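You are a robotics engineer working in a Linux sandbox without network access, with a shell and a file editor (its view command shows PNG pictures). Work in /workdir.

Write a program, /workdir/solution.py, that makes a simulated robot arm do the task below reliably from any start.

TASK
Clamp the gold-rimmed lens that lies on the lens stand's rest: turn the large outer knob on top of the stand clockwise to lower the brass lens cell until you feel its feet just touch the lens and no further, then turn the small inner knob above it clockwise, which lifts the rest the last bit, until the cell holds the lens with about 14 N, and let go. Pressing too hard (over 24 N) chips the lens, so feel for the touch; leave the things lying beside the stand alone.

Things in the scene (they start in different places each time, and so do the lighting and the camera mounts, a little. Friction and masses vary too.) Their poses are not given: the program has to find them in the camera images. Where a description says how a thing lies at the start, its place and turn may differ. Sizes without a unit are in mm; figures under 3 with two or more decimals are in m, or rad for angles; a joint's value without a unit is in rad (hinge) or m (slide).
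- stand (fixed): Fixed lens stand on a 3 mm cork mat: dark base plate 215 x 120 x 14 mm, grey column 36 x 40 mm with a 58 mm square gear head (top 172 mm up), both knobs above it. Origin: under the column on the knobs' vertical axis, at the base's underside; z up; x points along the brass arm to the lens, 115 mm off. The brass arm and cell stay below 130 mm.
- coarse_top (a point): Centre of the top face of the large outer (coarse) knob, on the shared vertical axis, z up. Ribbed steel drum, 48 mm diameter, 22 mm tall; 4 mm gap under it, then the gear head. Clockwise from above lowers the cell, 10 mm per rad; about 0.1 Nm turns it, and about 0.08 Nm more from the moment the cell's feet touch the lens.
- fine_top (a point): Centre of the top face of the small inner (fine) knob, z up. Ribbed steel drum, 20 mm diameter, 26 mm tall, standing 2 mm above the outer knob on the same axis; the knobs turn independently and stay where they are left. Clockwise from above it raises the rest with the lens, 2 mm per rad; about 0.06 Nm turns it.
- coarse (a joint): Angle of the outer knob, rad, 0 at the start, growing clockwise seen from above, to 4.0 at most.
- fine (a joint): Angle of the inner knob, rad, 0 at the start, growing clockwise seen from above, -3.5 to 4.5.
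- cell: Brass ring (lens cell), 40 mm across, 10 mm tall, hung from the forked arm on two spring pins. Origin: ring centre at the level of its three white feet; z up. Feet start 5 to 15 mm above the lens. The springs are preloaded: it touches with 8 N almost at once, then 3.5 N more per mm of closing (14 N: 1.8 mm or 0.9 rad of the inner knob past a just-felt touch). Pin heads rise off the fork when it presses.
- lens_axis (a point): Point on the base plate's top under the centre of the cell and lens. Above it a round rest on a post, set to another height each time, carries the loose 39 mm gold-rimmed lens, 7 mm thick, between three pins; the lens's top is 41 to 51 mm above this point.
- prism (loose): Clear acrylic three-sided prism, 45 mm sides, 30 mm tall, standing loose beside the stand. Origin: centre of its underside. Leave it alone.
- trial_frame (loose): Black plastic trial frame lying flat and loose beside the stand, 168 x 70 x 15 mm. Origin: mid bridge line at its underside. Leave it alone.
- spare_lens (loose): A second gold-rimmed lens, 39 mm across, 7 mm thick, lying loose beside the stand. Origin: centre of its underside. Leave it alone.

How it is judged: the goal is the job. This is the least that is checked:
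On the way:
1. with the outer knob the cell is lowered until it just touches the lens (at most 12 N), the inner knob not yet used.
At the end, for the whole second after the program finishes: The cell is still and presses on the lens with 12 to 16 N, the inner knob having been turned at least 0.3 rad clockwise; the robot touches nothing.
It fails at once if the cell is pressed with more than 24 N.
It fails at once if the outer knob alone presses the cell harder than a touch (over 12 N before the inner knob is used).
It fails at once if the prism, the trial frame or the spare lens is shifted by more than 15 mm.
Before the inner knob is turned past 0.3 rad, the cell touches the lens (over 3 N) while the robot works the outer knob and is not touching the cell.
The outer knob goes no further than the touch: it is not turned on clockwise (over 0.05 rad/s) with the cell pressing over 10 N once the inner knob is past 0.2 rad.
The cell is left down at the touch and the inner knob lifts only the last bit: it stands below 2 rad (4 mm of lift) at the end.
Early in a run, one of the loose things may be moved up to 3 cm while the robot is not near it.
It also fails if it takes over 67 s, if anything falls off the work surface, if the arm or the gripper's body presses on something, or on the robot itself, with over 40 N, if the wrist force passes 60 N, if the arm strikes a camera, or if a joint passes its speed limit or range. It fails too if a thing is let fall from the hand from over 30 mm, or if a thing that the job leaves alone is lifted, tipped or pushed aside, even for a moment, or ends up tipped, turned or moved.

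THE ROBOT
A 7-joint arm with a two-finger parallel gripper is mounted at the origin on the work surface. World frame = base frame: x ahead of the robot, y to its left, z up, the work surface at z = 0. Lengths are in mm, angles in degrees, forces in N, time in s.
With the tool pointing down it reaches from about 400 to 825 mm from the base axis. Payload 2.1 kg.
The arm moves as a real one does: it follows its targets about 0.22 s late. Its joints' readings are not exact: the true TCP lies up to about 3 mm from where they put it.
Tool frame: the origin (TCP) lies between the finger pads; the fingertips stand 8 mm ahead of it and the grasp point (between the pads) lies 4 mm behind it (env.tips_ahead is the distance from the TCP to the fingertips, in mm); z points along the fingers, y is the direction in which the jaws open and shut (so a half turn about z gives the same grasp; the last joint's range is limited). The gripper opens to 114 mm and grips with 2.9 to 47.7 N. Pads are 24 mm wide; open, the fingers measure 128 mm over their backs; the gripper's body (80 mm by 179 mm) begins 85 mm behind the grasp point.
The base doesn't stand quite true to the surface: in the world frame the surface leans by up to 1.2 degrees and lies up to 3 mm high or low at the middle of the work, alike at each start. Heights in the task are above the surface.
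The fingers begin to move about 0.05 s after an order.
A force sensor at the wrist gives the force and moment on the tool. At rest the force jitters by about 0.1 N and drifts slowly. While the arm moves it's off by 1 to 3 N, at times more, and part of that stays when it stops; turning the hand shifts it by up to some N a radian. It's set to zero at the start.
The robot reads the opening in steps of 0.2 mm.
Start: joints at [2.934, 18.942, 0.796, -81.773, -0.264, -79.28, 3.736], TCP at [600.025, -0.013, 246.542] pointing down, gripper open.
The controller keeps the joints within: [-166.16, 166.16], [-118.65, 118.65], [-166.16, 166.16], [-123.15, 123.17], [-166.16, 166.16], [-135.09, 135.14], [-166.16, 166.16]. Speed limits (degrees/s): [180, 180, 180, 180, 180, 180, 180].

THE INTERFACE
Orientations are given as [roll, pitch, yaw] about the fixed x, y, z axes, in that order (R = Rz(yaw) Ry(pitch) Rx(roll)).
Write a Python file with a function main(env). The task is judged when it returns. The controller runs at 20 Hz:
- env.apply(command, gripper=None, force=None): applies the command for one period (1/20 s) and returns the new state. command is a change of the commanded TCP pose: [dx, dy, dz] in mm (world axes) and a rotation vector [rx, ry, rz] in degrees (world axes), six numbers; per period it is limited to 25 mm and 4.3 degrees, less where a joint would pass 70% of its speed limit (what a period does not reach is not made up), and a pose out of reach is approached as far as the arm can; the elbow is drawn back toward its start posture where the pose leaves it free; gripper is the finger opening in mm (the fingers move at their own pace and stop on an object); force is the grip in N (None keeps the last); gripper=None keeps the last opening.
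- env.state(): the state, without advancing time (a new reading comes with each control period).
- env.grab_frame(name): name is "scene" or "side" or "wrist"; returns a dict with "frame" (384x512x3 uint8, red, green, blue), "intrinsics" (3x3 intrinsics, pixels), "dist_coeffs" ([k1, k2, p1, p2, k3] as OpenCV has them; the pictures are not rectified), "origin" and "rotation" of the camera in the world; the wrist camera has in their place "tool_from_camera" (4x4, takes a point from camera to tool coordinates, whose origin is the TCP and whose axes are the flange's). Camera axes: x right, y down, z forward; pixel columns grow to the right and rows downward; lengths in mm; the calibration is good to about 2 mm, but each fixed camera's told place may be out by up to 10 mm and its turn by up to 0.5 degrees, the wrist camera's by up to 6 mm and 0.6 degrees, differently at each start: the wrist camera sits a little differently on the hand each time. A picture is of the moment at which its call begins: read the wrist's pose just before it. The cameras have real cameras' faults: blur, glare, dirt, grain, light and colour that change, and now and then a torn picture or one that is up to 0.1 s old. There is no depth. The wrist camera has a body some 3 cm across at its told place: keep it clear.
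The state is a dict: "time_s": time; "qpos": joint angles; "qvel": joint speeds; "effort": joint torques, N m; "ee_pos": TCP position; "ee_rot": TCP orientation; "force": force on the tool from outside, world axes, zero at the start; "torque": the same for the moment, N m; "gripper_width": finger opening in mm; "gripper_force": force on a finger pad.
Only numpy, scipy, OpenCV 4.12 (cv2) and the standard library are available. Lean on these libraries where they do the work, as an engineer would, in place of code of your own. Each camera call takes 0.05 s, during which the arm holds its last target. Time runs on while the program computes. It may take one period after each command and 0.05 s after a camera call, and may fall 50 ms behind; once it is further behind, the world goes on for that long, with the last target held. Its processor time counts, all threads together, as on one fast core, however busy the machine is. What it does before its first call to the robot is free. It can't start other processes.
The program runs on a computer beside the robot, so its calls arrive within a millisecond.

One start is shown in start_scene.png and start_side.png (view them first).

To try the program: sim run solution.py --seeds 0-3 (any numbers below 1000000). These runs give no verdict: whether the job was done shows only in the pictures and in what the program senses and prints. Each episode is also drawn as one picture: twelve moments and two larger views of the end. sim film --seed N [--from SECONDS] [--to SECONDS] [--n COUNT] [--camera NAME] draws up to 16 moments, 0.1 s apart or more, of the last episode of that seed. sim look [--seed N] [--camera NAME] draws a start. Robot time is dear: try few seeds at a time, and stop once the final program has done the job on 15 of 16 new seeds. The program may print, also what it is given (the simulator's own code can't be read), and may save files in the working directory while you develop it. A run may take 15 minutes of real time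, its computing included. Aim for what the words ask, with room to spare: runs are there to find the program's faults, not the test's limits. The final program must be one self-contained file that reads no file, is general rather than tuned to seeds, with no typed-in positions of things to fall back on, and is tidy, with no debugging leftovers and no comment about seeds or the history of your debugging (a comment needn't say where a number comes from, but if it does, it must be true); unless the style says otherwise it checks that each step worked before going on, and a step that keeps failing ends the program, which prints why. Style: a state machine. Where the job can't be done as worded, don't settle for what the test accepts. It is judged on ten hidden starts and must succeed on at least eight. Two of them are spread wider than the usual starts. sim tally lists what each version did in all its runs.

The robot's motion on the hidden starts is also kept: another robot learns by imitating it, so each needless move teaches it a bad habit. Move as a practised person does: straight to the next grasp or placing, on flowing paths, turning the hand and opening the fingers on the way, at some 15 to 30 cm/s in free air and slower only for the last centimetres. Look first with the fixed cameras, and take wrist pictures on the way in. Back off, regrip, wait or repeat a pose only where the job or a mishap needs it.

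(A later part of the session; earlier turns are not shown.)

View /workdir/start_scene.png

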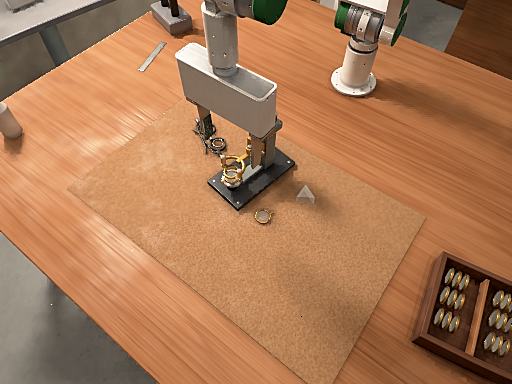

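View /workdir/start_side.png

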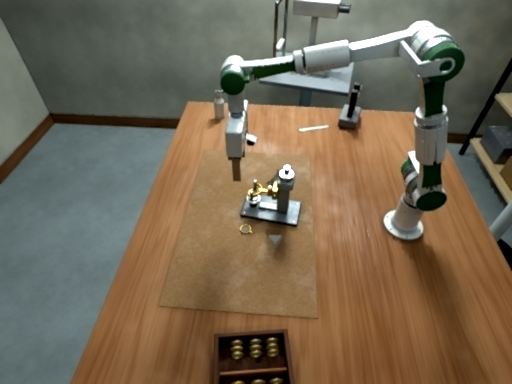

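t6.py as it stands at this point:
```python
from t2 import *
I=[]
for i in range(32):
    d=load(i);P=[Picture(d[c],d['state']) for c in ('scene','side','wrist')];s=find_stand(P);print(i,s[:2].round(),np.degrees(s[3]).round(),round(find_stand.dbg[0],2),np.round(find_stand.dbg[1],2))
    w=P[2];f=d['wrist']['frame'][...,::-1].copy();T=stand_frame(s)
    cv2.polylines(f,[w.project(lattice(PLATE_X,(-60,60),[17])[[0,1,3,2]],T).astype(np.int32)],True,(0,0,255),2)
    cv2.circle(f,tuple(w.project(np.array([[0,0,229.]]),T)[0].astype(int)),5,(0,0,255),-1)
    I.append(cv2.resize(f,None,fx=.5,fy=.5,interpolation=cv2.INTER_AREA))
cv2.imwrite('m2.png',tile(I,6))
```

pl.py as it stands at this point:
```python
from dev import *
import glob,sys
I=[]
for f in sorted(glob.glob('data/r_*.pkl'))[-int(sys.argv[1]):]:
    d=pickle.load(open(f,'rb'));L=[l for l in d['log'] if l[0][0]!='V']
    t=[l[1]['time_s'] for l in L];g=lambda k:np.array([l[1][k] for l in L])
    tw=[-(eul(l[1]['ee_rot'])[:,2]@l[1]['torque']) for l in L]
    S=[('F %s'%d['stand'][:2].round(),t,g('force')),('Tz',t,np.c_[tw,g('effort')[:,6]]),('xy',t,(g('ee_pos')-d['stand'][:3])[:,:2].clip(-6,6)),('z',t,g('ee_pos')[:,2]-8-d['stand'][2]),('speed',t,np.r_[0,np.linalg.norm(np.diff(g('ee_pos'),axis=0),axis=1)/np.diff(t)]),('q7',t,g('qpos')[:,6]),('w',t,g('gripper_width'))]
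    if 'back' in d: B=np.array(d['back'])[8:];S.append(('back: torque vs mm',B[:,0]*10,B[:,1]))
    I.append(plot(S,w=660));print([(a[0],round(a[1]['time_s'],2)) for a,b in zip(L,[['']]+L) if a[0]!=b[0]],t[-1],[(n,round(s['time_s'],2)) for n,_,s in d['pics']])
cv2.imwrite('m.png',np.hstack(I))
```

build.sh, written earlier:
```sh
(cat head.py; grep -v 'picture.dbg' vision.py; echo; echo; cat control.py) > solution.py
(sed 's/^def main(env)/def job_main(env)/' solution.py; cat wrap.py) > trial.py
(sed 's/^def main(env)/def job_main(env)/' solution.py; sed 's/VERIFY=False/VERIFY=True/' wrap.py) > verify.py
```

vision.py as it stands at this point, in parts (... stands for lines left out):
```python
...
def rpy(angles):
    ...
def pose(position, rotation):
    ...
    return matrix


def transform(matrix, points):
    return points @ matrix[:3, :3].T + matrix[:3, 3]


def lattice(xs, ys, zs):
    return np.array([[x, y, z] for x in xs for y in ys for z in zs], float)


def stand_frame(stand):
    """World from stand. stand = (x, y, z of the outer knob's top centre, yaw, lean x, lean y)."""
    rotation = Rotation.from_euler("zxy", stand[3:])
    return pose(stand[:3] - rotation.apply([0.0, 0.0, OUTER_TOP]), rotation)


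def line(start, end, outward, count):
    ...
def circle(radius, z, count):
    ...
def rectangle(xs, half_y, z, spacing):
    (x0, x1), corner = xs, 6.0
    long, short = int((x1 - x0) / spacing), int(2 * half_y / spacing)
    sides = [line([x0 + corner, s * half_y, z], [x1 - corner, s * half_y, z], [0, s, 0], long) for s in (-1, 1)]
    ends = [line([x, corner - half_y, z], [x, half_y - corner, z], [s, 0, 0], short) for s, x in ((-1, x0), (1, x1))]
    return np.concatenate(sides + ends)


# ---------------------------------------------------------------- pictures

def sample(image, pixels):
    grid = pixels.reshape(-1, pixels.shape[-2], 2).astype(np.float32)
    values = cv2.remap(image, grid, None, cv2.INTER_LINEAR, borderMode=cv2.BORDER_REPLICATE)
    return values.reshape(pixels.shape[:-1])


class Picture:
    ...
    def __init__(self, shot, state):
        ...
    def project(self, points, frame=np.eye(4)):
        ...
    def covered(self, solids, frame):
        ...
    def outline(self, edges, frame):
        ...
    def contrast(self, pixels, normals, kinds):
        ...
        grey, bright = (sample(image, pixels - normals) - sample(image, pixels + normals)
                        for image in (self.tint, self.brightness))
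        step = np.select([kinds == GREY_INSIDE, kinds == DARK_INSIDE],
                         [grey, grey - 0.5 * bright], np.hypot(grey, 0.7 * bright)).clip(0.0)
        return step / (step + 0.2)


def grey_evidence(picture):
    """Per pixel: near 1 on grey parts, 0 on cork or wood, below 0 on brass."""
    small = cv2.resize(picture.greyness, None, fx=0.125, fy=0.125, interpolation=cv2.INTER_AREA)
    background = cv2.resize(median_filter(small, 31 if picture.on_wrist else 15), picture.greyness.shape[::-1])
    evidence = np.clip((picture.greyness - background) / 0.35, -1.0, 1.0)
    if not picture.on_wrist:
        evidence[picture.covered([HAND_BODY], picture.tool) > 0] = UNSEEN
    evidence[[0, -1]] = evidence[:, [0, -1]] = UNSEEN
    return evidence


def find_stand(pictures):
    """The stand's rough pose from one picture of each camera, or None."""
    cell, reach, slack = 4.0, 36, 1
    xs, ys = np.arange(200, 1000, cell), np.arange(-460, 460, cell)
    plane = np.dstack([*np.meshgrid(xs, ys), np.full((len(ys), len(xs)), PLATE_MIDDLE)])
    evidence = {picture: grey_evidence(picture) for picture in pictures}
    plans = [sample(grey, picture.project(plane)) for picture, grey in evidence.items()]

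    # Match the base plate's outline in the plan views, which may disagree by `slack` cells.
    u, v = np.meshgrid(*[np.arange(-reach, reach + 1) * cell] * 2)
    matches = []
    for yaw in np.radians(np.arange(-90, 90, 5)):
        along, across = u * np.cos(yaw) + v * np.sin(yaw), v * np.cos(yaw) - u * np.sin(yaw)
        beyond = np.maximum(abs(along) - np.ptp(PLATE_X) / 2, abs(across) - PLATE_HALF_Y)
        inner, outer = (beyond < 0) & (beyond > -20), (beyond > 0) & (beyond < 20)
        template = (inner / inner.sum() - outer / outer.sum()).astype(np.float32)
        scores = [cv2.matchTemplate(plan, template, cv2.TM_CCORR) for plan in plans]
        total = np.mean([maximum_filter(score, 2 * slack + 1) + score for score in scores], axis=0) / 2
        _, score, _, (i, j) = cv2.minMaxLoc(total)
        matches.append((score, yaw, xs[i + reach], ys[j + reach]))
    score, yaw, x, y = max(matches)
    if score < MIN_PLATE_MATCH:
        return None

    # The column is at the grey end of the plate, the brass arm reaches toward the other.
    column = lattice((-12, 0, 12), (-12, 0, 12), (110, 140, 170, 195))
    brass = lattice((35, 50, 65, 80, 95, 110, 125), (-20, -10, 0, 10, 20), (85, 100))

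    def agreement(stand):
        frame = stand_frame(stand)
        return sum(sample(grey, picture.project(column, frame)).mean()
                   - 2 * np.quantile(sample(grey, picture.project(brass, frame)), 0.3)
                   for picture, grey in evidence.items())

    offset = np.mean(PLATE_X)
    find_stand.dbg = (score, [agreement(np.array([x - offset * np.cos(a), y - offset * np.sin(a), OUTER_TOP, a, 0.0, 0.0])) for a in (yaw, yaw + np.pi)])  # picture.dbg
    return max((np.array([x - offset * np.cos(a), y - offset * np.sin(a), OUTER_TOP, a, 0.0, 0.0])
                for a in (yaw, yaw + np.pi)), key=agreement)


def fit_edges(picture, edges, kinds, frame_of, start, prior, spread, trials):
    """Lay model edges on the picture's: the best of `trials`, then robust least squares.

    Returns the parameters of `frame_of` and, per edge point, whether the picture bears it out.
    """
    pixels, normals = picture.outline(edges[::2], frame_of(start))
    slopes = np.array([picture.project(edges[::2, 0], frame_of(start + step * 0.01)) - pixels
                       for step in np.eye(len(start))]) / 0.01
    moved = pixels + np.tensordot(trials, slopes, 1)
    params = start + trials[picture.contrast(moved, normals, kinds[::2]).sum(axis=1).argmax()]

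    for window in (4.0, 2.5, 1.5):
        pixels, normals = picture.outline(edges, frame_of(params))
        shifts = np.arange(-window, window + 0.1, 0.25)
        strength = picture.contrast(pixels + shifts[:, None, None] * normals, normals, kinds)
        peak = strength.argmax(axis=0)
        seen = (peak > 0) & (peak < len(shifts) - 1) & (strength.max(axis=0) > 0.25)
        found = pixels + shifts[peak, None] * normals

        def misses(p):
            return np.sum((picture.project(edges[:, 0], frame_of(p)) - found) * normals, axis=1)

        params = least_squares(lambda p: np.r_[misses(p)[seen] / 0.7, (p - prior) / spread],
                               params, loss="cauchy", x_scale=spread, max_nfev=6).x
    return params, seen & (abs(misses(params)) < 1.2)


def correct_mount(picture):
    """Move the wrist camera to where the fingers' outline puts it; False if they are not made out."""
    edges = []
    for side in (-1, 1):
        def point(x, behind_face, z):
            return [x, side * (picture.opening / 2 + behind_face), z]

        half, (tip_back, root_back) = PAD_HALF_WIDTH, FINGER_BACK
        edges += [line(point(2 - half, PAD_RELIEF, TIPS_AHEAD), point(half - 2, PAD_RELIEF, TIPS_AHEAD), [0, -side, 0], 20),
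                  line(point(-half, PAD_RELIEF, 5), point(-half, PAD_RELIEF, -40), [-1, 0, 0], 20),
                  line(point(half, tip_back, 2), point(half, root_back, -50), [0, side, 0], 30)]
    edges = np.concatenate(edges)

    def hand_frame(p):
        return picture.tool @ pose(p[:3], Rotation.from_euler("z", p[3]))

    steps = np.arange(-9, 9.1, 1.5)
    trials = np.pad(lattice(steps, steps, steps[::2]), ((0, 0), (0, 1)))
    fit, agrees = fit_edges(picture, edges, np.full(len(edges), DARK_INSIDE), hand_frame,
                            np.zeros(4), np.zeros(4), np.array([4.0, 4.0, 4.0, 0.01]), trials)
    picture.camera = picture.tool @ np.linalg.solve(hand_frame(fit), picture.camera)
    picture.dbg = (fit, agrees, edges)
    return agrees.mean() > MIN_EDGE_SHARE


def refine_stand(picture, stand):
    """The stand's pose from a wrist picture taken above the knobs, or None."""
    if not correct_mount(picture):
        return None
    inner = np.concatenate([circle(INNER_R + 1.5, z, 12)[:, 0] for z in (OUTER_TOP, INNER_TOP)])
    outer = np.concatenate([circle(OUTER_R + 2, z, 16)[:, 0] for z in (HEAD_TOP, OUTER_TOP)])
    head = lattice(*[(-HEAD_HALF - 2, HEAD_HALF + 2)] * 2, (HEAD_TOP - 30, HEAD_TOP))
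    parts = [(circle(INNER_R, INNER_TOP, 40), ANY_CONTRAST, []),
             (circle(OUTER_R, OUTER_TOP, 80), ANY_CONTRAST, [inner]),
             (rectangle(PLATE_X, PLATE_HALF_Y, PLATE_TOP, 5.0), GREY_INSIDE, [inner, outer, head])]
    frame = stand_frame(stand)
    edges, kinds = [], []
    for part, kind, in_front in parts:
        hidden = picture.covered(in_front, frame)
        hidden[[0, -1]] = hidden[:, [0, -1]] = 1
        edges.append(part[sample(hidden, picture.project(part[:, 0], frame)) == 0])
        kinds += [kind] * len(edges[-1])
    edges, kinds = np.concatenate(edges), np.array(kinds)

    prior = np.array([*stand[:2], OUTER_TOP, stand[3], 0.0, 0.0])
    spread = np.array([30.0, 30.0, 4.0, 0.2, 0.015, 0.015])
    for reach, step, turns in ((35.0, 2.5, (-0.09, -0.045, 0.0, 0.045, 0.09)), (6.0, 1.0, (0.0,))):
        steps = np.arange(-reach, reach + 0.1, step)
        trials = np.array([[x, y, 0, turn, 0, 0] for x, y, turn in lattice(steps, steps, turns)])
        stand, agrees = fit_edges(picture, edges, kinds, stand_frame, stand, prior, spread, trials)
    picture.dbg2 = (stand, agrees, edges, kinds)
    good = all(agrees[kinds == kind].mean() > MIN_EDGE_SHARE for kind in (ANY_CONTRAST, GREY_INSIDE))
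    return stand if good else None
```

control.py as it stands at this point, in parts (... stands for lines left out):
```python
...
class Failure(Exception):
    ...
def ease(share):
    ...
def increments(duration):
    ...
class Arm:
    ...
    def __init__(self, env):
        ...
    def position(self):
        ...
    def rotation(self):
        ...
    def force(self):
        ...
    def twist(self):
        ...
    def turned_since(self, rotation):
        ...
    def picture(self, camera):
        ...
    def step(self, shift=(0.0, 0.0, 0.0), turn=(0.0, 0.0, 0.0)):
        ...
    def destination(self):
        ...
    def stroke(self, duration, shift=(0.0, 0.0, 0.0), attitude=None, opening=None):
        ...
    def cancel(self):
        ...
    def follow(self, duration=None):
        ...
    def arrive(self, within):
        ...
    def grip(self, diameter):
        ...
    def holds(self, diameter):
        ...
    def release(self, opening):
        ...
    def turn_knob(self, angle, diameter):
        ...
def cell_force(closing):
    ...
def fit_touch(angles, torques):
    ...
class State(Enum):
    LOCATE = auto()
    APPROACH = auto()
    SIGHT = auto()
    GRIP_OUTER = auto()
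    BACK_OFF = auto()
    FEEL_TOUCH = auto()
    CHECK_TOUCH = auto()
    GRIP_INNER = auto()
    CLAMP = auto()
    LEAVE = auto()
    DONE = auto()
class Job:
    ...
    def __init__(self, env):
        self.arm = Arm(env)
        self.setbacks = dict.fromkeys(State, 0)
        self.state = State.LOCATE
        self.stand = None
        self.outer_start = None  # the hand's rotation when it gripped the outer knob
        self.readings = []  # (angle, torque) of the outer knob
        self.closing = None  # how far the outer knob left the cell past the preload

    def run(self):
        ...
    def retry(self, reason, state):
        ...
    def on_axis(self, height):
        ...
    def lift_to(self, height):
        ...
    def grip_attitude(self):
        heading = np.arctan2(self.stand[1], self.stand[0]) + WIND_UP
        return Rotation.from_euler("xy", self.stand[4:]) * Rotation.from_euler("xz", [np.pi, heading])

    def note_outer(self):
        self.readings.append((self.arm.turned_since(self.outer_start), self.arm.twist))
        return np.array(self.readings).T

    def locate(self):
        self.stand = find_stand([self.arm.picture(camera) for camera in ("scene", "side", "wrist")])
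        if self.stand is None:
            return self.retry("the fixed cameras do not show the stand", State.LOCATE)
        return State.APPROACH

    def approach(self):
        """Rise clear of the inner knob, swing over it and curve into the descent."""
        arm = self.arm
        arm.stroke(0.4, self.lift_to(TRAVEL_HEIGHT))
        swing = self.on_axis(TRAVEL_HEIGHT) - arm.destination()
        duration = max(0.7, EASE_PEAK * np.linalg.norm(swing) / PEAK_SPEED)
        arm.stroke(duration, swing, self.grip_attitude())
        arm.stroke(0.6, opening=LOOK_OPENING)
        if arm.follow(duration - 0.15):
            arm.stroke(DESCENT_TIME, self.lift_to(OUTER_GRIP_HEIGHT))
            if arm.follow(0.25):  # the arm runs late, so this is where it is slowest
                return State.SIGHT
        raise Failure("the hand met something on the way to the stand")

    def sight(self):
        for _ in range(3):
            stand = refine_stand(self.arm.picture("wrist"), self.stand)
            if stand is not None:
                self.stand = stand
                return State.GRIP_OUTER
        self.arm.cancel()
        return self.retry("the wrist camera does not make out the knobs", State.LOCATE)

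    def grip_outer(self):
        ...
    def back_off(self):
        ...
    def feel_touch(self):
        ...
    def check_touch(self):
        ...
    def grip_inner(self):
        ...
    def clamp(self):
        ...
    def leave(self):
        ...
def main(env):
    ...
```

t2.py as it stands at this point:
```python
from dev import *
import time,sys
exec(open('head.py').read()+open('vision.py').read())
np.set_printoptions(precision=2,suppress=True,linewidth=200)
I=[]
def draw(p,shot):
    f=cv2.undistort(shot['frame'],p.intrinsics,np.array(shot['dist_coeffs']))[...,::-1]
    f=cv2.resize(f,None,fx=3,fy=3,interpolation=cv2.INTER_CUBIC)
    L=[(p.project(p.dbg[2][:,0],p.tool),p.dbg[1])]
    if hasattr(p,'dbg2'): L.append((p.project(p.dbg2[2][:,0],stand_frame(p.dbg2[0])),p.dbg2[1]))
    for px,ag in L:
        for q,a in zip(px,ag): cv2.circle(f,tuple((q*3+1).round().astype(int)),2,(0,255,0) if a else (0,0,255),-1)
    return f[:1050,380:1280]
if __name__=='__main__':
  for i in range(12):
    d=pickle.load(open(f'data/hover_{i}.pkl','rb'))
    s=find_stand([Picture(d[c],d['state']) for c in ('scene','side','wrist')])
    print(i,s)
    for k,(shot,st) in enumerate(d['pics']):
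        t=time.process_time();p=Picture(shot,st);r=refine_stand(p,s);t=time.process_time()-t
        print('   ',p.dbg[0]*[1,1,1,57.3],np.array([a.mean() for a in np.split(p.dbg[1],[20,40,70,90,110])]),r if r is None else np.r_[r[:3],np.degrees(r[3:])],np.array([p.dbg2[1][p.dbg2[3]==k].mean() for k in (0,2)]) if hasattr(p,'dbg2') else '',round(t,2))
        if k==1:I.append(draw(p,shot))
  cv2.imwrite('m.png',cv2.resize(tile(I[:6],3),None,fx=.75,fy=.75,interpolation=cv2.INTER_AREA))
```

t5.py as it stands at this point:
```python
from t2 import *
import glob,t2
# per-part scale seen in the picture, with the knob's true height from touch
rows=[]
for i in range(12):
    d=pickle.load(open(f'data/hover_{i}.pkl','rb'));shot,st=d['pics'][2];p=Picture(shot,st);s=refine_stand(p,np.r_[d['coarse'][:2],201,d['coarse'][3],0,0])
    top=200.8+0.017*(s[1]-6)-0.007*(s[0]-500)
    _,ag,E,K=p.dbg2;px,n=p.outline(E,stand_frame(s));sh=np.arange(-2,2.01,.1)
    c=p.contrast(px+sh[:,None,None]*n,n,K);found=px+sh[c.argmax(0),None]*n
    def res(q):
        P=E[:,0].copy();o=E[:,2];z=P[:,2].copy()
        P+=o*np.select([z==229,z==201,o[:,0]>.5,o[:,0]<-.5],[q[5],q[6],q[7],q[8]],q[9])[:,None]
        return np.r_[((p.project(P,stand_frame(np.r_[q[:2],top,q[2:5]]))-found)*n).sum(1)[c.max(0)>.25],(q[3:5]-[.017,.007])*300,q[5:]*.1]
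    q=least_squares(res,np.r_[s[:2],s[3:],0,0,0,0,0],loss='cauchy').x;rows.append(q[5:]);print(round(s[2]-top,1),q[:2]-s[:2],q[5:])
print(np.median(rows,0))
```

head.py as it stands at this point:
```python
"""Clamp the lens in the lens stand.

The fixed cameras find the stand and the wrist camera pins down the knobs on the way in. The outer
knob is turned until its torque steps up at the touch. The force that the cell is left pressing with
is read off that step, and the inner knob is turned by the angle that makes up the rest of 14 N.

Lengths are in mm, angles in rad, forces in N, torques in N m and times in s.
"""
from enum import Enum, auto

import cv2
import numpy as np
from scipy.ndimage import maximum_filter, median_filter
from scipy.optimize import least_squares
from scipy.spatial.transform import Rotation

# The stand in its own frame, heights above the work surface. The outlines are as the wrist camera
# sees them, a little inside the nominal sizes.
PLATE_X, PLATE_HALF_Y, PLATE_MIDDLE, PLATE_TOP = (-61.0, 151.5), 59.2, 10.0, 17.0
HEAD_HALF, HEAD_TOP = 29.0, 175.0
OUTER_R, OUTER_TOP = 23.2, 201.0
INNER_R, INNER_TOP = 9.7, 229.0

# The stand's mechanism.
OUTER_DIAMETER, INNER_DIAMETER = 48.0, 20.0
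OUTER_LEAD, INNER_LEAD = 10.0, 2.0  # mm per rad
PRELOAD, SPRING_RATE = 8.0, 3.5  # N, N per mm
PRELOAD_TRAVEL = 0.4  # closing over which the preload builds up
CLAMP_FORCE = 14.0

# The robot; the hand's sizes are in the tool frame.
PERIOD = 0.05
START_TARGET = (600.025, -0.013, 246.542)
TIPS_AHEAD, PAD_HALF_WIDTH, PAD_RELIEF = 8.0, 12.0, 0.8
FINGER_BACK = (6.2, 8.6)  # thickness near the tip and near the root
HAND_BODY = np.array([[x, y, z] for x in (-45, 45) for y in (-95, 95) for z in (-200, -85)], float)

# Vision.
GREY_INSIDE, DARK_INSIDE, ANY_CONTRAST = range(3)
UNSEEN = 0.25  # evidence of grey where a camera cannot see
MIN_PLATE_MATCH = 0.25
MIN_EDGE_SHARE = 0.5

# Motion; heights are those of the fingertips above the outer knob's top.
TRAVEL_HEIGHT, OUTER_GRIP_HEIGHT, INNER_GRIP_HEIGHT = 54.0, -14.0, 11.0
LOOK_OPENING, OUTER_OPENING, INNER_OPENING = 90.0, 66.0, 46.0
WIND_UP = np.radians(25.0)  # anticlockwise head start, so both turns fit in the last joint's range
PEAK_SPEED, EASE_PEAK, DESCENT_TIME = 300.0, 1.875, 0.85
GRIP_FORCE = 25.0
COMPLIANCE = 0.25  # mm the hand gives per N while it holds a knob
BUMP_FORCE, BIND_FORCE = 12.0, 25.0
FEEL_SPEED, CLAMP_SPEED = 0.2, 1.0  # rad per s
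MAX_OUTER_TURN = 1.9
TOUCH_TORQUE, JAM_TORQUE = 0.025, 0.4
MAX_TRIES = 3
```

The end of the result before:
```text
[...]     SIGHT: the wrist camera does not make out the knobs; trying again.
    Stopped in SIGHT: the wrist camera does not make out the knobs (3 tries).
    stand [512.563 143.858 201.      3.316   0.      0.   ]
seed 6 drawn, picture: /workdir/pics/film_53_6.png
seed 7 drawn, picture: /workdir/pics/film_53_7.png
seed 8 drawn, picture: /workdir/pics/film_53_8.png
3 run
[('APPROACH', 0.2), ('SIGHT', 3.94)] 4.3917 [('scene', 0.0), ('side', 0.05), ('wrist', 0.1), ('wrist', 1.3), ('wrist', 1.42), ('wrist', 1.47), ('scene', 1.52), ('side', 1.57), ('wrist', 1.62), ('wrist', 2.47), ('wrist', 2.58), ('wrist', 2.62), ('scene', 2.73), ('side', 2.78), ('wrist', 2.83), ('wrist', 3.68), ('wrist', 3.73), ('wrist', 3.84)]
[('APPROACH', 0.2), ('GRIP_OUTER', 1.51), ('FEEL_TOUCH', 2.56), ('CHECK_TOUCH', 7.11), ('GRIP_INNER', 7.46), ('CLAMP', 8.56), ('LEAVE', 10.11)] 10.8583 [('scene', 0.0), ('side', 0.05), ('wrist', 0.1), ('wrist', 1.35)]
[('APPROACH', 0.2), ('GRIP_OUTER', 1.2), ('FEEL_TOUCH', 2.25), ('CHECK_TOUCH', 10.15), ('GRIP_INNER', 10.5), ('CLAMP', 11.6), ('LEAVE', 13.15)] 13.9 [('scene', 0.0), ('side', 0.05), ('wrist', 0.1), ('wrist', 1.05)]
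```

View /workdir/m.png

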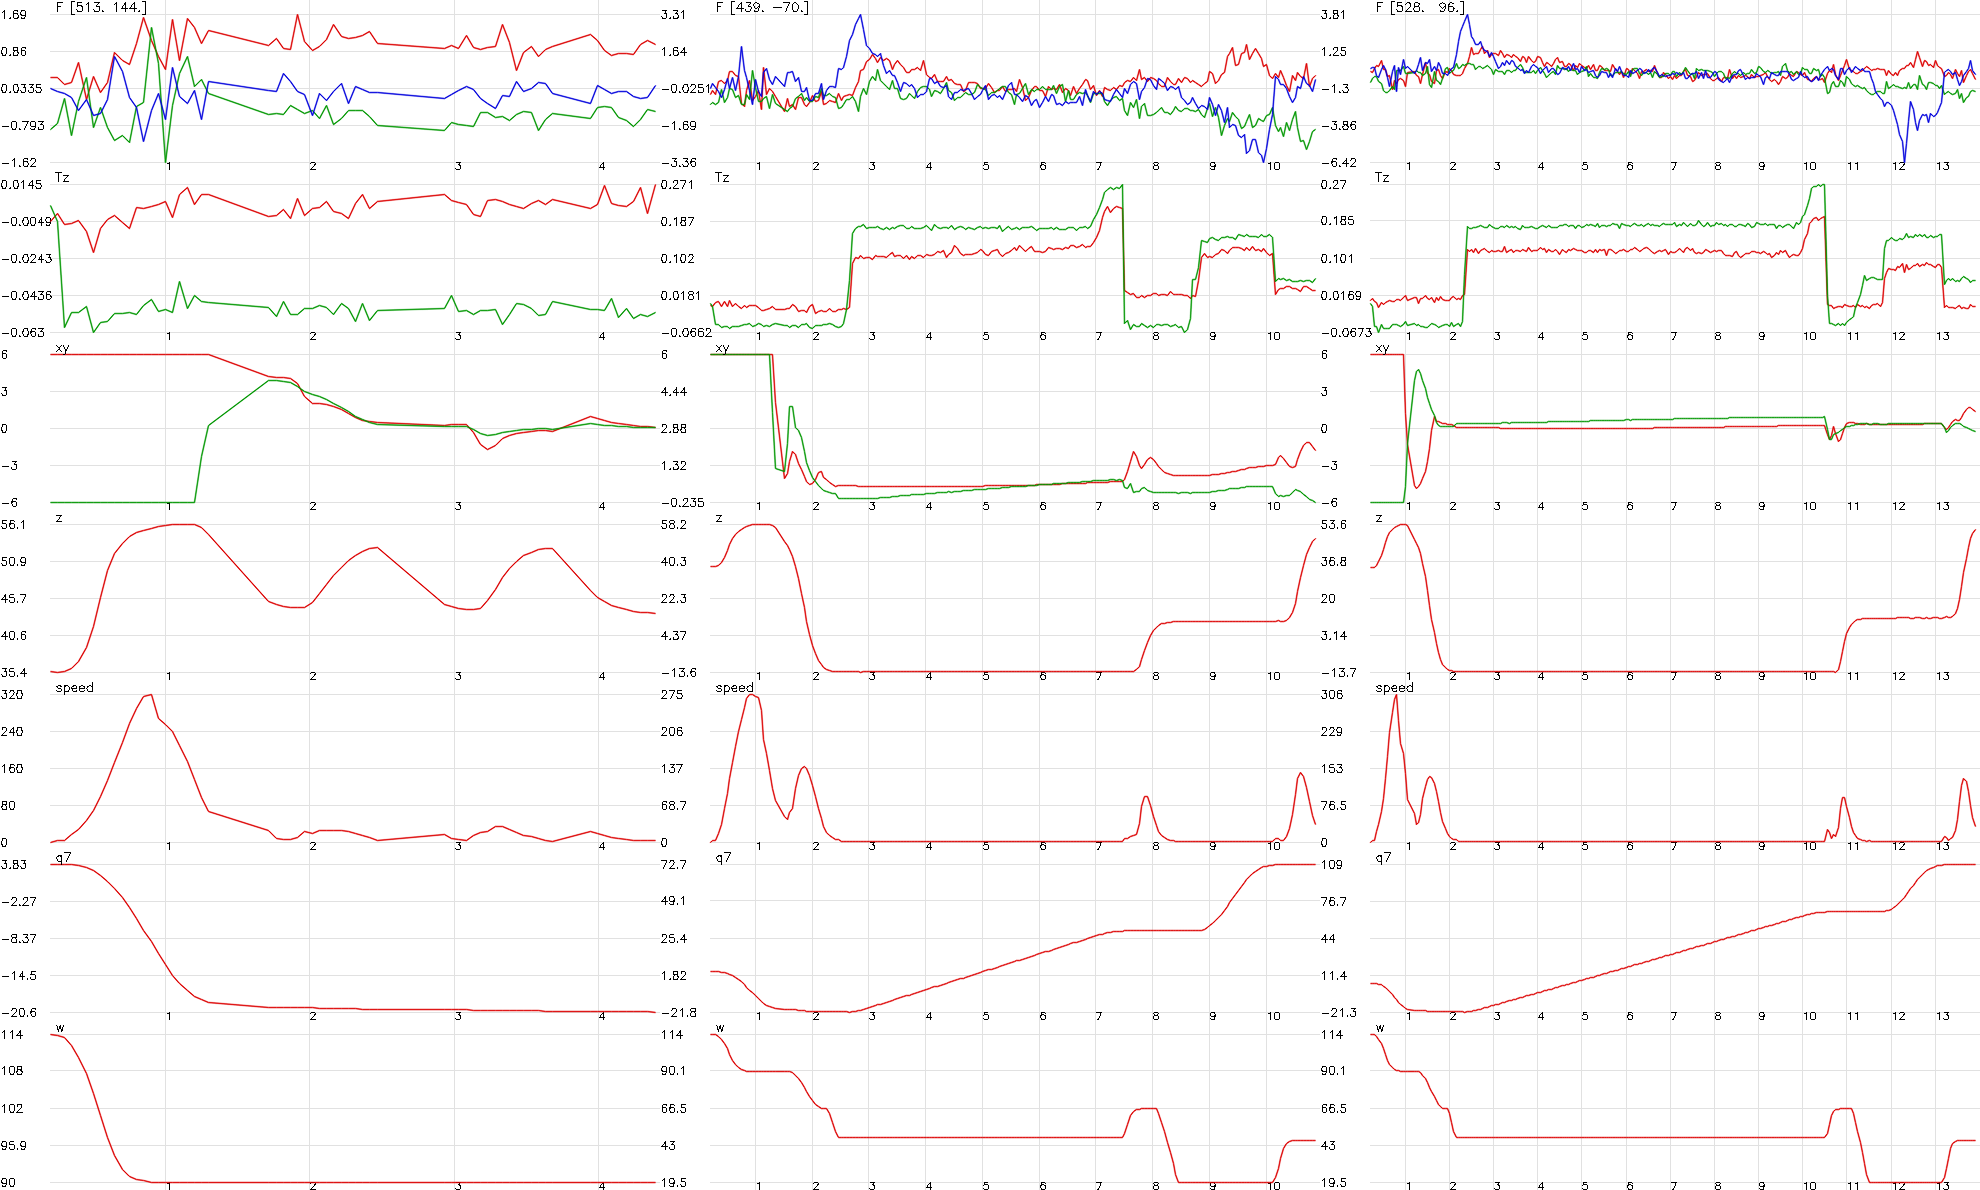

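```bash
cd /workdir; python3 - <<'E'
s=open('vision.py').read()
def rep(a,b,new):
    global s
    i=s.index(a); j=s.index(b,i); s=s[:i]+new+s[j:]
rep("def grey_evidence","def find_stand",'''def grey_evidence(picture):
    """Per pixel: near 1 on grey parts, 0 on cork or wood, below 0 on brass, UNSEEN behind the hand."""
    small = cv2.resize(picture.greyness, None, fx=0.125, fy=0.125, interpolation=cv2.INTER_AREA)
    background = cv2.resize(median_filter(small, 31 if picture.on_wrist else 15), picture.greyness.shape[::-1])
    evidence = np.clip((picture.greyness - background) / 0.35, -1.0, 1.0)
    hand = [lattice((-13, 13), side * (picture.opening / 2 + np.array([-1, 10])), (-90, 9)) for side in (-1, 1)]
    hand.append(lattice((-45, 45), (-95, 95), (-130 if picture.on_wrist else -200, -85)))
    evidence[picture.covered(hand, picture.tool) > 0] = UNSEEN
    evidence[[0, -1]] = evidence[:, [0, -1]] = UNSEEN
    return evidence


def grey_silhouette(picture, stand):
    """How grey each pixel should be with the stand at this pose."""
    plate = lattice(PLATE_X, (-PLATE_HALF_Y, PLATE_HALF_Y), (PLATE_MIDDLE,))
    brass = [lattice((25, 90), (-12, 12), (80, 115)), lattice((85, 130), (-32, 32), (70, 100))]
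    tower = [lattice((-18, 18), (-20, 20), (PLATE_TOP, HEAD_TOP)), HEAD, OUTER_KNOB, INNER_KNOB]
    plate, brass, tower = (picture.covered(part, stand_frame(stand)) for part in ([plate], brass, tower))
    return np.maximum(plate * (1.0 - 0.7 * brass), tower)


''')
s=s.replace('''"""The stand's rough pose from one picture of each camera, or None."""''','''"""The stand's rough pose, either way round with the likelier first; empty if it is not seen."""''')
s=s.replace("MIN_PLATE_MATCH:\n        return None","MIN_PLATE_MATCH:\n        return []")
rep("    # The column is at","def fit_edges",'''    # The outline fits either way round; the column's silhouette tells the ends apart.
    offset = np.mean(PLATE_X)
    poses = [np.array([x - offset * np.cos(a), y - offset * np.sin(a), OUTER_TOP, a, 0.0, 0.0])
             for a in (yaw, yaw + np.pi)]
    votes = []
    for picture, grey in evidence.items():
        difference = grey_silhouette(picture, poses[0]) - grey_silhouette(picture, poses[1])
        votes.append(np.sum(difference * (grey - 0.5) * (grey != UNSEEN)) / (abs(difference).sum() + 1.0))
    find_stand.dbg = (score, votes)  # picture.dbg
    return poses if sum(votes) > 0 else poses[::-1]


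''')
rep("    inner = np.concatenate([circle","    parts = [","")
s=s.replace("ANY_CONTRAST, [inner])","ANY_CONTRAST, [INNER_KNOB])").replace("[inner, outer, head]","[INNER_KNOB, OUTER_KNOB, HEAD]")
s=s.replace('''

# ---------------------------------------------------------------- pictures''','''

# Convex solids, slightly oversize, for what the stand's upper parts hide.
INNER_KNOB = np.concatenate([circle(INNER_R + 1.5, z, 12)[:, 0] for z in (OUTER_TOP, INNER_TOP)])
OUTER_KNOB = np.concatenate([circle(OUTER_R + 2, z, 16)[:, 0] for z in (HEAD_TOP, OUTER_TOP)])
HEAD = lattice(*[(-HEAD_HALF - 2, HEAD_HALF + 2)] * 2, (HEAD_TOP - 30, HEAD_TOP))


# ---------------------------------------------------------------- pictures''')
open('vision.py','w').write(s)
s=open('head.py').read()
rep("HAND_BODY","\n# Vision","");open('head.py','w').write(s)
s=open('control.py').read()
rep("    def locate","    def approach",'''    def locate(self):
        poses = find_stand([self.arm.picture(camera) for camera in ("scene", "side", "wrist")])
        if not poses:
            return self.retry("the cameras do not show the stand", State.LOCATE)
        tried = self.unconfirmed is not None and np.cos(poses[0][3] - self.unconfirmed[3]) > 0
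        self.stand, self.unconfirmed = poses[1 if tried else 0], None
        return State.APPROACH

''')
s=s.replace("        self.arm.cancel()\n        return self.retry(\"the wrist","        self.arm.cancel()\n        self.unconfirmed = self.stand\n        return self.retry(\"the wrist")
s=s.replace("        self.stand = None\n","        self.stand = None\n        self.unconfirmed = None  # a rough pose that the wrist camera did not bear out\n")
s=s.replace("duration - 0.15","duration - 0.05")
open('control.py','w').write(s)
E
sed -i "s/for c in ('scene','side','wrist')\])$/for c in ('scene','side','wrist')])[0]/" t2.py
cat > t6.py <<'E'
from t2 import *
import glob
for i in range(32):
    d=load(i);P=[Picture(d[c],d['state']) for c in ('scene','side','wrist')];s=find_stand(P)[0];print(i,s[:2].round(),np.degrees(s[3]).round(),round(find_stand.dbg[0],2),np.round(find_stand.dbg[1],2))
for f in sorted(glob.glob('data/r_*')):
    d=pickle.load(open(f,'rb'));p=d['pics']
    for k in range(1,len(p)):
        if p[k][0]=='scene': s=find_stand([Picture(a,b) for _,a,b in p[k:k+3]])[0];print(s[:2].round(),np.degrees(s[3]).round(),round(find_stand.dbg[0],2),np.round(find_stand.dbg[1],2))
E
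python3 t6.py; sh build.sh
```

```text
0 [491.  12.] 5.0 0.59 [0.2  0.53 0.08]
1 [576. 160.] 15.0 0.65 [0.25 0.45 0.27]
2 [588. -72.] -15.0 0.52 [0.31 0.21 0.23]
3 [ 485. -107.] 20.0 0.46 [0.19 0.3  0.09]
4 [440.  96.] -15.0 0.48 [0.26 0.44 0.03]
5 [563. -20.] 0.0 0.55 [0.17 0.24 0.06]
6 [439. -68.] -5.0 0.45 [ 0.08  0.39 -0.  ]
7 [523. 100.] 5.0 0.56 [0.34 0.37 0.21]
8 [427. 128.] 10.0 0.58 [0.16 0.1  0.  ]
9 [589. -83.] 30.0 0.5 [0.28 0.37 0.08]
10 [549. -33.] -30.0 0.57 [0.22 0.3  0.14]
11 [493. -77.] -20.0 0.58 [0.12 0.3  0.04]
12 [591. 160.] 0.0 0.66 [0.29 0.36 0.3 ]
13 [567. 160.] -5.0 0.61 [0.29 0.44 0.19]
14 [ 485. -163.] 30.0 0.49 [0.23 0.22 0.08]
15 [485. 183.] -30.0 0.57 [0.41 0.2  0.11]
16 [503.  32.] 0.0 0.45 [0.22 0.14 0.04]
17 [531. -28.] -5.0 0.54 [0.25 0.37 0.13]
18 [541.  91.] -30.0 0.54 [0.37 0.41 0.04]
19 [507. 108.] -5.0 0.59 [0.24 0.17 0.14]
20 [527. -16.] -10.0 0.69 [0.1 0.3 0.1]
21 [539.  84.] -10.0 0.54 [0.24 0.43 0.11]
22 [477. -19.] 20.0 0.54 [0.15 0.39 0.04]
23 [421. 119.] -20.0 0.49 [0.3  0.35 0.01]
24 [560.  40.] -15.0 0.62 [0.24 0.4  0.09]
25 [ 523. -121.] -25.0 0.52 [ 0.09 -0.01  0.23]
26 [513.  43.] -20.0 0.52 [0.35 0.35 0.06]
27 [443. -24.] 5.0 0.53 [ 0.16  0.38 -0.  ]
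28 [467. 108.] -5.0 0.51 [0.32 0.34 0.06]
29 [579.  20.] -5.0 0.59 [0.3  0.46 0.06]
30 [440. -52.] -15.0 0.55 [0.12 0.14 0.  ]
31 [ 551. -124.] 10.0 0.49 [ 0.24 -0.09  0.18]
[427. 128.] 10.0 0.69 [0.06 0.08 0.08]
[427. 128.] 10.0 0.69 [0.09 0.09 0.08]
```

```bash
cd /workdir; sim run trial.py --seeds 8
cp trial.py inject.py; cat >> inject.py <<'E'
_f,_r=find_stand,refine_stand;N=[0,0]
def find_stand(p):
    N[0]+=1;r=_f(p);return r[::-1] if N[0]==1 else r
def refine_stand(p,s):
    r=_r(p,s)
    if r is not None:
        N[1]+=1
        if N[1]==1:r[1]+=22
    return r
E
sim run inject.py --seeds 9; python3 pl.py 2
```

View /workdir/m.png

```text
seed 8: ran (13.65 s)
  peaks (forces smoothed over 0.04 s; joint_speed as a share of its limit): {'wrist_N': 4.46, 'joint_speed': 0.3}
  printed:
    Touch after 1.13 rad of the outer knob, at about 8.5 N.
    Inner knob turned 0.77 rad, for about 14 N.
    stand [ 4.25812e+02  1.29825e+02  2.02615e+02  2.09000e-01  1.70000e-02
     -1.00000e-03]
seed 8 drawn, picture: /workdir/pics/film_54_8.png
1 run
seed 9: ran (15.0 s, 0.05 s of it while the program computed)
  peaks (forces smoothed over 0.04 s; joint_speed as a share of its limit): {'wrist_N': 23.3, 'joint_speed': 0.29}
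  printed:
    SIGHT: the wrist camera does not make out the knobs; trying again.
    GRIP_OUTER: the fingers met something on the way down; trying again.
    Touch after 0.72 rad of the outer knob, at about 9.0 N.
    Inner knob turned 0.70 rad, for about 14 N.
    stand [ 5.90823e+02 -8.79450e+01  1.99239e+02  5.17000e-01  1.40000e-02
     -2.00000e-03]
seed 9 drawn, picture: /workdir/pics/film_55_9.png
1 run
[('APPROACH', 0.2), ('GRIP_OUTER', 1.8), ('FEEL_TOUCH', 2.85), ('CHECK_TOUCH', 8.55), ('GRIP_INNER', 8.9), ('CLAMP', 10.0), ('LEAVE', 11.6)] 12.35 [('scene', 0.0), ('side', 0.05), ('wrist', 0.1), ('wrist', 1.7)]
[('APPROACH', 0.2), ('GRIP_OUTER', 2.4), ('BACK_OFF', 3.0), ('APPROACH', 4.25), ('GRIP_OUTER', 5.3), ('FEEL_TOUCH', 6.35), ('CHECK_TOUCH', 10.0), ('GRIP_INNER', 10.35), ('CLAMP', 11.45), ('LEAVE', 12.95)] 13.7 [('scene', 0.0), ('side', 0.05), ('wrist', 0.1), ('wrist', 1.05), ('wrist', 1.1), ('wrist', 1.2), ('scene', 1.25), ('side', 1.3), ('wrist', 1.35), ('wrist', 2.3), ('scene', 4.05), ('side', 4.1), ('wrist', 4.15), ('wrist', 5.1), ('wrist', 5.15), ('wrist', 5.2)]
```

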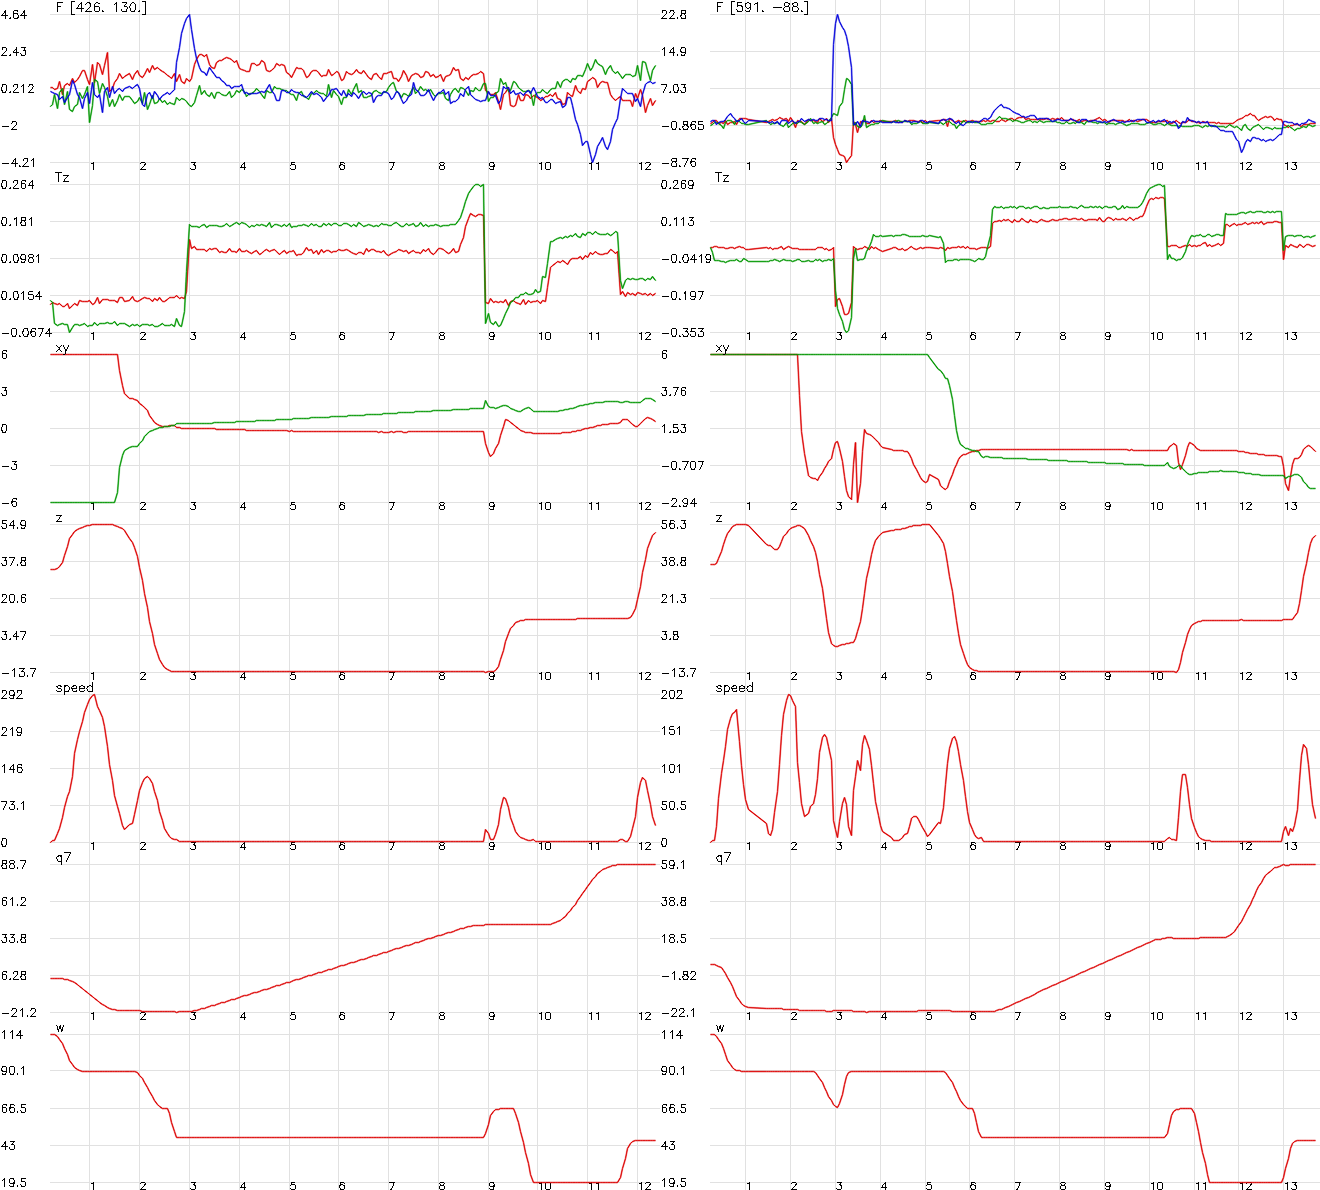

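```bash
cd /workdir; cat > t7.py <<'E'
from t2 import *
import glob
d=pickle.load(open(sorted(glob.glob('data/r_*'))[-1],'rb'));P=d['pics'];s=find_stand([Picture(a,b) for _,a,b in P[10:13]])[0];print(s)
I=[]
for _,a,b in P[13:]:
    p=Picture(a,b);r=refine_stand(p,s);print(r,p.dbg[0],p.dbg[1].mean(),[p.dbg2[1][p.dbg2[3]==k].mean() for k in (0,2)] if hasattr(p,'dbg2') else '');I.append(draw(p,a))
cv2.imwrite('m.png',cv2.resize(tile(I,3),None,fx=.7,fy=.7,interpolation=cv2.INTER_AREA))
E
python3 t7.py
```

View /workdir/m.png

```text
[588.81 -82.62 201.     0.52   0.     0.  ]
None [ 0.76  3.34 -2.72  0.01] 0.9928571428571429 [np.float64(0.21100917431192662), np.float64(0.6140350877192983)]
None [ 0.75  3.33 -2.83  0.01] 0.9857142857142858 [np.float64(0.35454545454545455), np.float64(0.6637168141592921)]
[590.82 -87.95 199.24   0.52   0.01  -0.  ] [ 0.76  3.33 -2.64  0.01] 0.9857142857142858 [np.float64(0.990909090909091), np.float64(0.6814159292035398)]
```

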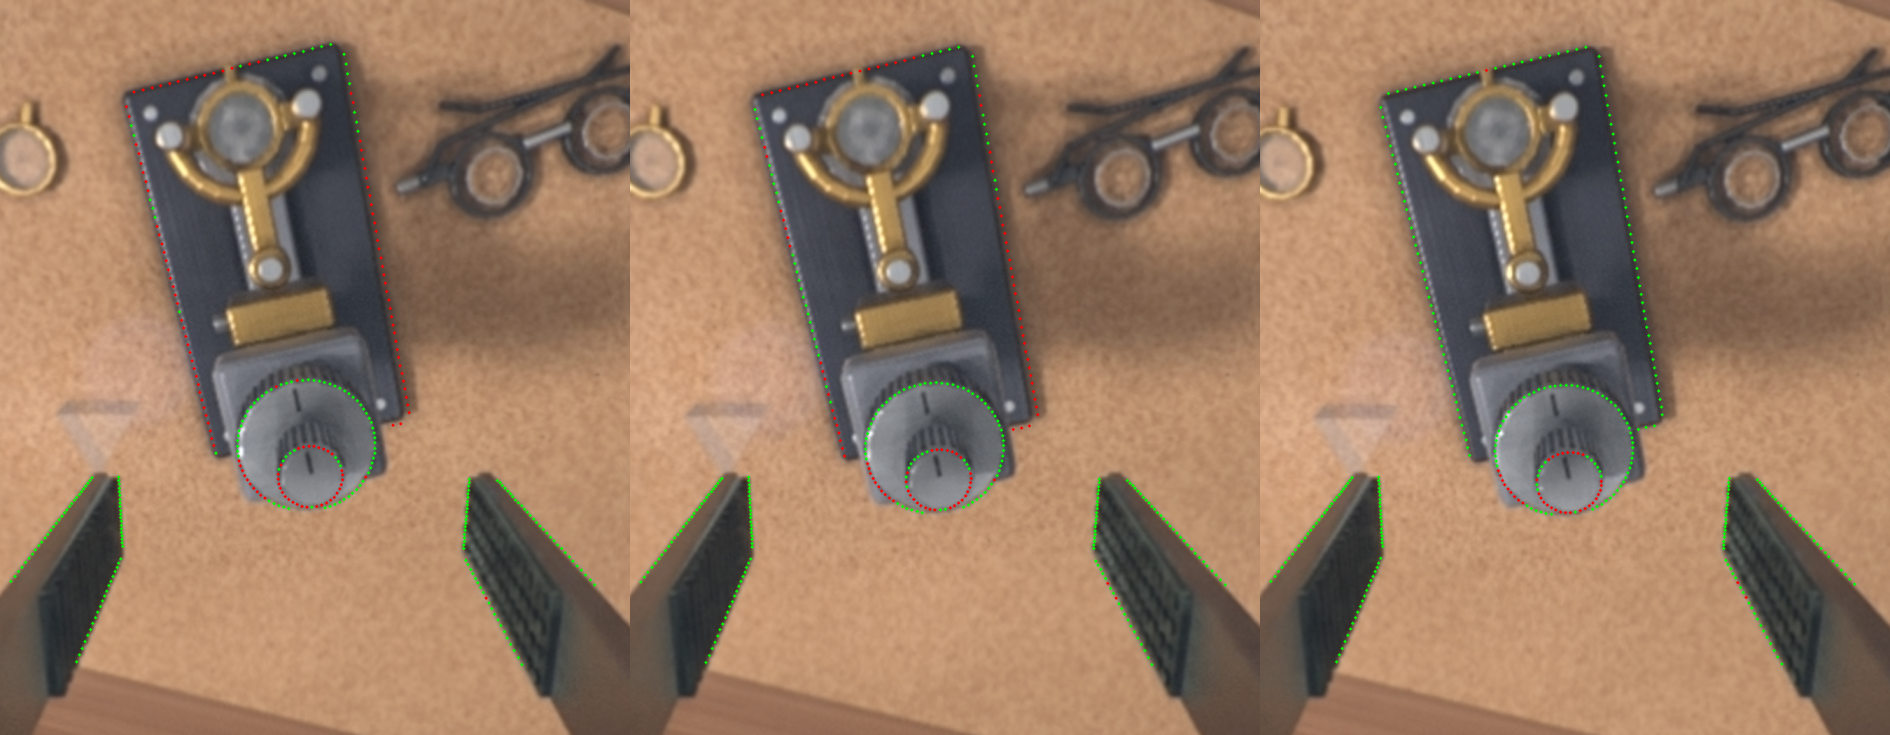

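```bash
cd /workdir; python3 - <<'E'
s=open('vision.py').read()
def rep(a,b,new):
    global s
    i=s.index(a); j=s.index(b,i); s=s[:i]+new+s[j:]
rep("    for reach, step, turns in","    picture.dbg2",'''    far, near, leans = np.arange(-35, 35.1, 2.5), np.arange(-3, 3.1, 1.5), np.arange(-0.024, 0.025, 0.006)
    for trials in (lattice(far, far, [0], np.arange(-2, 3) * 0.045, [0], [0]),
                   lattice(near, near, [0], [0], leans, leans)):
        stand, agrees = fit_edges(picture, edges, kinds, stand_frame, stand, prior, spread, trials)
''')
rep("def lattice","def stand_frame",'''def lattice(*axes):
    """Every combination of the given values, one per row."""
    return np.stack(np.meshgrid(*axes, indexing="ij"), axis=-1).reshape(-1, len(axes)).astype(float)


''')
s=s.replace("np.pad(lattice(steps, steps, steps[::2]), ((0, 0), (0, 1)))","lattice(steps, steps, steps[::2], [0])")
s=s.replace("misses(p)[seen] / 0.7","misses(p)[seen] / (0.4 * window)").replace("strength.max(axis=0) > 0.25","strength.max(axis=0) > 0.2")
open('vision.py','w').write(s)
E
sed -i 's/MIN_EDGE_SHARE = 0.5/MIN_EDGE_SHARE = 0.45/' head.py
python3 t7.py
cat > t8.py <<'E'
from t2 import *
import glob
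from multiprocessing import Pool
S=[]
for i in range(12):
    d=pickle.load(open(f'data/hover_{i}.pkl','rb'));S.append((d['pics'][1],np.r_[d['coarse'][:2],201,d['coarse'][3],0,0]))
for f in sorted(glob.glob('data/r_*')):
    d=pickle.load(open(f,'rb'))
    if d['closing'] is not None and d['pics'][3][0]=='wrist' and len(d['pics'])<6: S.append((d['pics'][3][1:],d['stand']))
def job(i):
    cv2.setNumThreads(1);(a,b),s0=S[i];rng=np.random.default_rng(i);ref=refine_stand(Picture(a,b),s0);out=[]
    for k in range(8):
        f=a['frame'].astype(np.float32)
        if k%4==1: f=f*.45+90
        if k%4==2: f=cv2.GaussianBlur(f,(0,0),1.6)
        if k%4==3: f=f*.6+rng.normal(0,7,f.shape)
        s=np.r_[ref[:2]+rng.uniform(-22,22,2),201,ref[3]+rng.uniform(-.12,.12),0,0]
        p=Picture(dict(a,frame=f.clip(0,255).astype(np.uint8)),b);r=refine_stand(p,s)
        out.append('FAIL' if r is None else '%.1f/%.1f(%.2f)'%(np.linalg.norm(r[:2]-ref[:2]),r[2]-ref[2],min([p.dbg[1].mean()]+[p.dbg2[1][p.dbg2[3]==k].mean() for k in (0,2)])))
    w=[]
    for s in (np.r_[ref[:2]+90*np.array([np.cos(ref[3]),np.sin(ref[3])]),201,ref[3]+np.pi,0,0],ref+[0,60,0,0,0,0]): w.append(refine_stand(Picture(a,b),s) is None)
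    return i,out,w
for r in Pool(4).map(job,range(len(S))):print(r[0],*r[1],r[2])
E
OMP_NUM_THREADS=1 python3 t8.py
```

```text
[588.81 -82.62 201.     0.52   0.     0.  ]
[590.96 -87.98 199.06   0.52   0.02  -0.  ] [ 0.75  3.33 -2.67  0.01] 0.9857142857142858 [np.float64(0.9908256880733946), np.float64(0.7256637168141593)]
[590.89 -87.93 199.32   0.52   0.01  -0.  ] [ 0.78  3.32 -2.69  0.01] 0.9857142857142858 [np.float64(0.990909090909091), np.float64(0.7391304347826086)]
[590.77 -88.   199.04   0.52   0.01  -0.  ] [ 0.76  3.32 -2.61  0.01] 0.9857142857142858 [np.float64(0.990909090909091), np.float64(0.7079646017699115)]
0 0.0/-0.0(0.83) 0.4/0.7(0.75) 0.3/0.9(0.74) 0.3/-1.9(0.70) 0.1/-0.3(0.88) 0.3/0.6(0.78) 0.3/1.0(0.72) 0.2/-0.9(0.66) [True, True]
1 0.0/-0.1(0.74) 0.0/-0.3(0.69) 0.6/0.7(0.80) 0.4/-2.1(0.66) 0.0/-0.2(0.74) 0.1/0.1(0.69) 0.5/0.6(0.80) 0.3/-2.5(0.70) [True, True]
2 0.1/-0.2(0.86) 0.0/0.2(0.78) 0.1/-0.6(0.81) 0.1/0.1(0.82) 0.0/-0.3(0.86) 0.0/0.3(0.78) 0.1/-0.6(0.79) 0.3/1.3(0.81) [True, True]
3 0.1/0.4(0.81) 0.3/1.3(0.56) 0.1/0.0(0.78) 0.4/1.2(0.65) 0.0/0.1(0.82) 0.7/2.0(0.50) 0.2/-0.1(0.80) 0.3/0.9(0.68) [True, True]
4 0.1/-0.1(0.82) 0.0/0.7(0.76) 0.2/0.4(0.69) 0.4/0.9(0.77) 0.1/-0.4(0.82) 0.1/0.8(0.77) 0.1/0.4(0.68) 0.3/0.5(0.73) [True, True]
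5 0.1/-0.1(0.84) 0.4/0.4(0.67) 0.1/-0.1(0.81) 0.2/0.7(0.66) 0.0/0.1(0.84) 0.5/0.8(0.67) 0.1/0.1(0.82) 0.9/1.5(0.72) [True, True]
6 0.0/-0.0(0.84) 0.2/0.3(0.72) 0.3/0.3(0.78) 0.5/1.4(0.64) 0.1/-0.2(0.85) 0.1/-0.1(0.72) 0.3/0.3(0.79) 0.3/-1.3(0.68) [True, True]
7 0.0/0.2(0.83) 0.1/0.3(0.83) 0.4/0.4(0.74) 0.3/1.1(0.62) 0.1/-0.3(0.85) 0.1/0.2(0.81) 0.3/0.4(0.78) 0.1/-0.2(0.73) [True, True]
8 0.0/0.1(0.82) 0.2/-0.3(0.52) 0.5/0.7(0.81) 0.6/-0.7(0.55) 0.1/-0.3(0.85) 0.4/-0.8(0.50) 0.5/0.7(0.75) 0.4/-1.7(0.71) [True, True]
9 0.1/-0.3(0.83) 0.0/0.2(0.78) 0.2/-0.2(0.78) 0.3/-0.8(0.78) 0.1/-0.1(0.81) 0.1/0.3(0.74) 0.2/-0.1(0.77) 0.0/-0.8(0.81) [True, True]
10 0.0/0.1(0.86) 0.1/0.6(0.77) 0.0/-0.3(0.81) 0.4/-1.1(0.69) 0.0/0.3(0.83) 0.1/0.7(0.77) 0.1/-0.2(0.83) 0.1/0.9(0.68) [True, True]
11 0.0/-0.2(0.79) 0.0/-0.1(0.75) 0.4/-0.1(0.74) 0.3/-1.2(0.54) 0.1/-0.3(0.79) 0.1/-0.2(0.73) 0.3/-0.3(0.74) 0.1/-0.9(0.61) [True, True]
12 0.0/-0.1(0.82) 0.1/0.1(0.78) 0.1/-0.2(0.75) 0.1/-0.6(0.78) 0.1/0.2(0.84) 0.1/-0.1(0.79) 0.1/-0.1(0.74) 0.1/-0.3(0.70) [True, True]
13 0.0/0.1(0.67) 0.5/-0.1(0.49) 0.1/-0.3(0.64) 0.5/0.7(0.57) 0.1/-0.1(0.67) 0.5/-0.3(0.49) 0.1/0.2(0.64) 0.6/2.3(0.63) [True, True]
14 0.1/-0.4(0.87) 0.5/2.1(0.64) 0.2/1.7(0.82) 1.1/0.6(0.75) 0.1/-0.3(0.87) 0.5/2.1(0.64) 0.2/1.8(0.81) 0.4/-2.5(0.71) [True, True]
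15 0.1/-0.5(0.84) 0.2/0.0(0.64) 0.3/0.2(0.74) 0.0/-0.5(0.66) 0.1/-0.6(0.84) 0.2/-0.4(0.64) 0.3/0.2(0.73) 0.1/-0.3(0.65) [True, True]
16 0.2/-0.6(0.84) 0.3/0.5(0.78) 0.4/0.3(0.76) 0.5/1.2(0.71) 0.3/-1.2(0.90) 0.2/0.4(0.81) 0.4/0.5(0.75) 0.4/-2.0(0.73) [True, True]
17 0.0/0.0(0.85) 0.1/0.1(0.50) 0.5/1.2(0.82) 0.2/0.2(0.58) 0.1/-0.0(0.88) 0.1/0.3(0.52) 0.5/1.1(0.79) 0.3/-1.0(0.63) [True, True]
```

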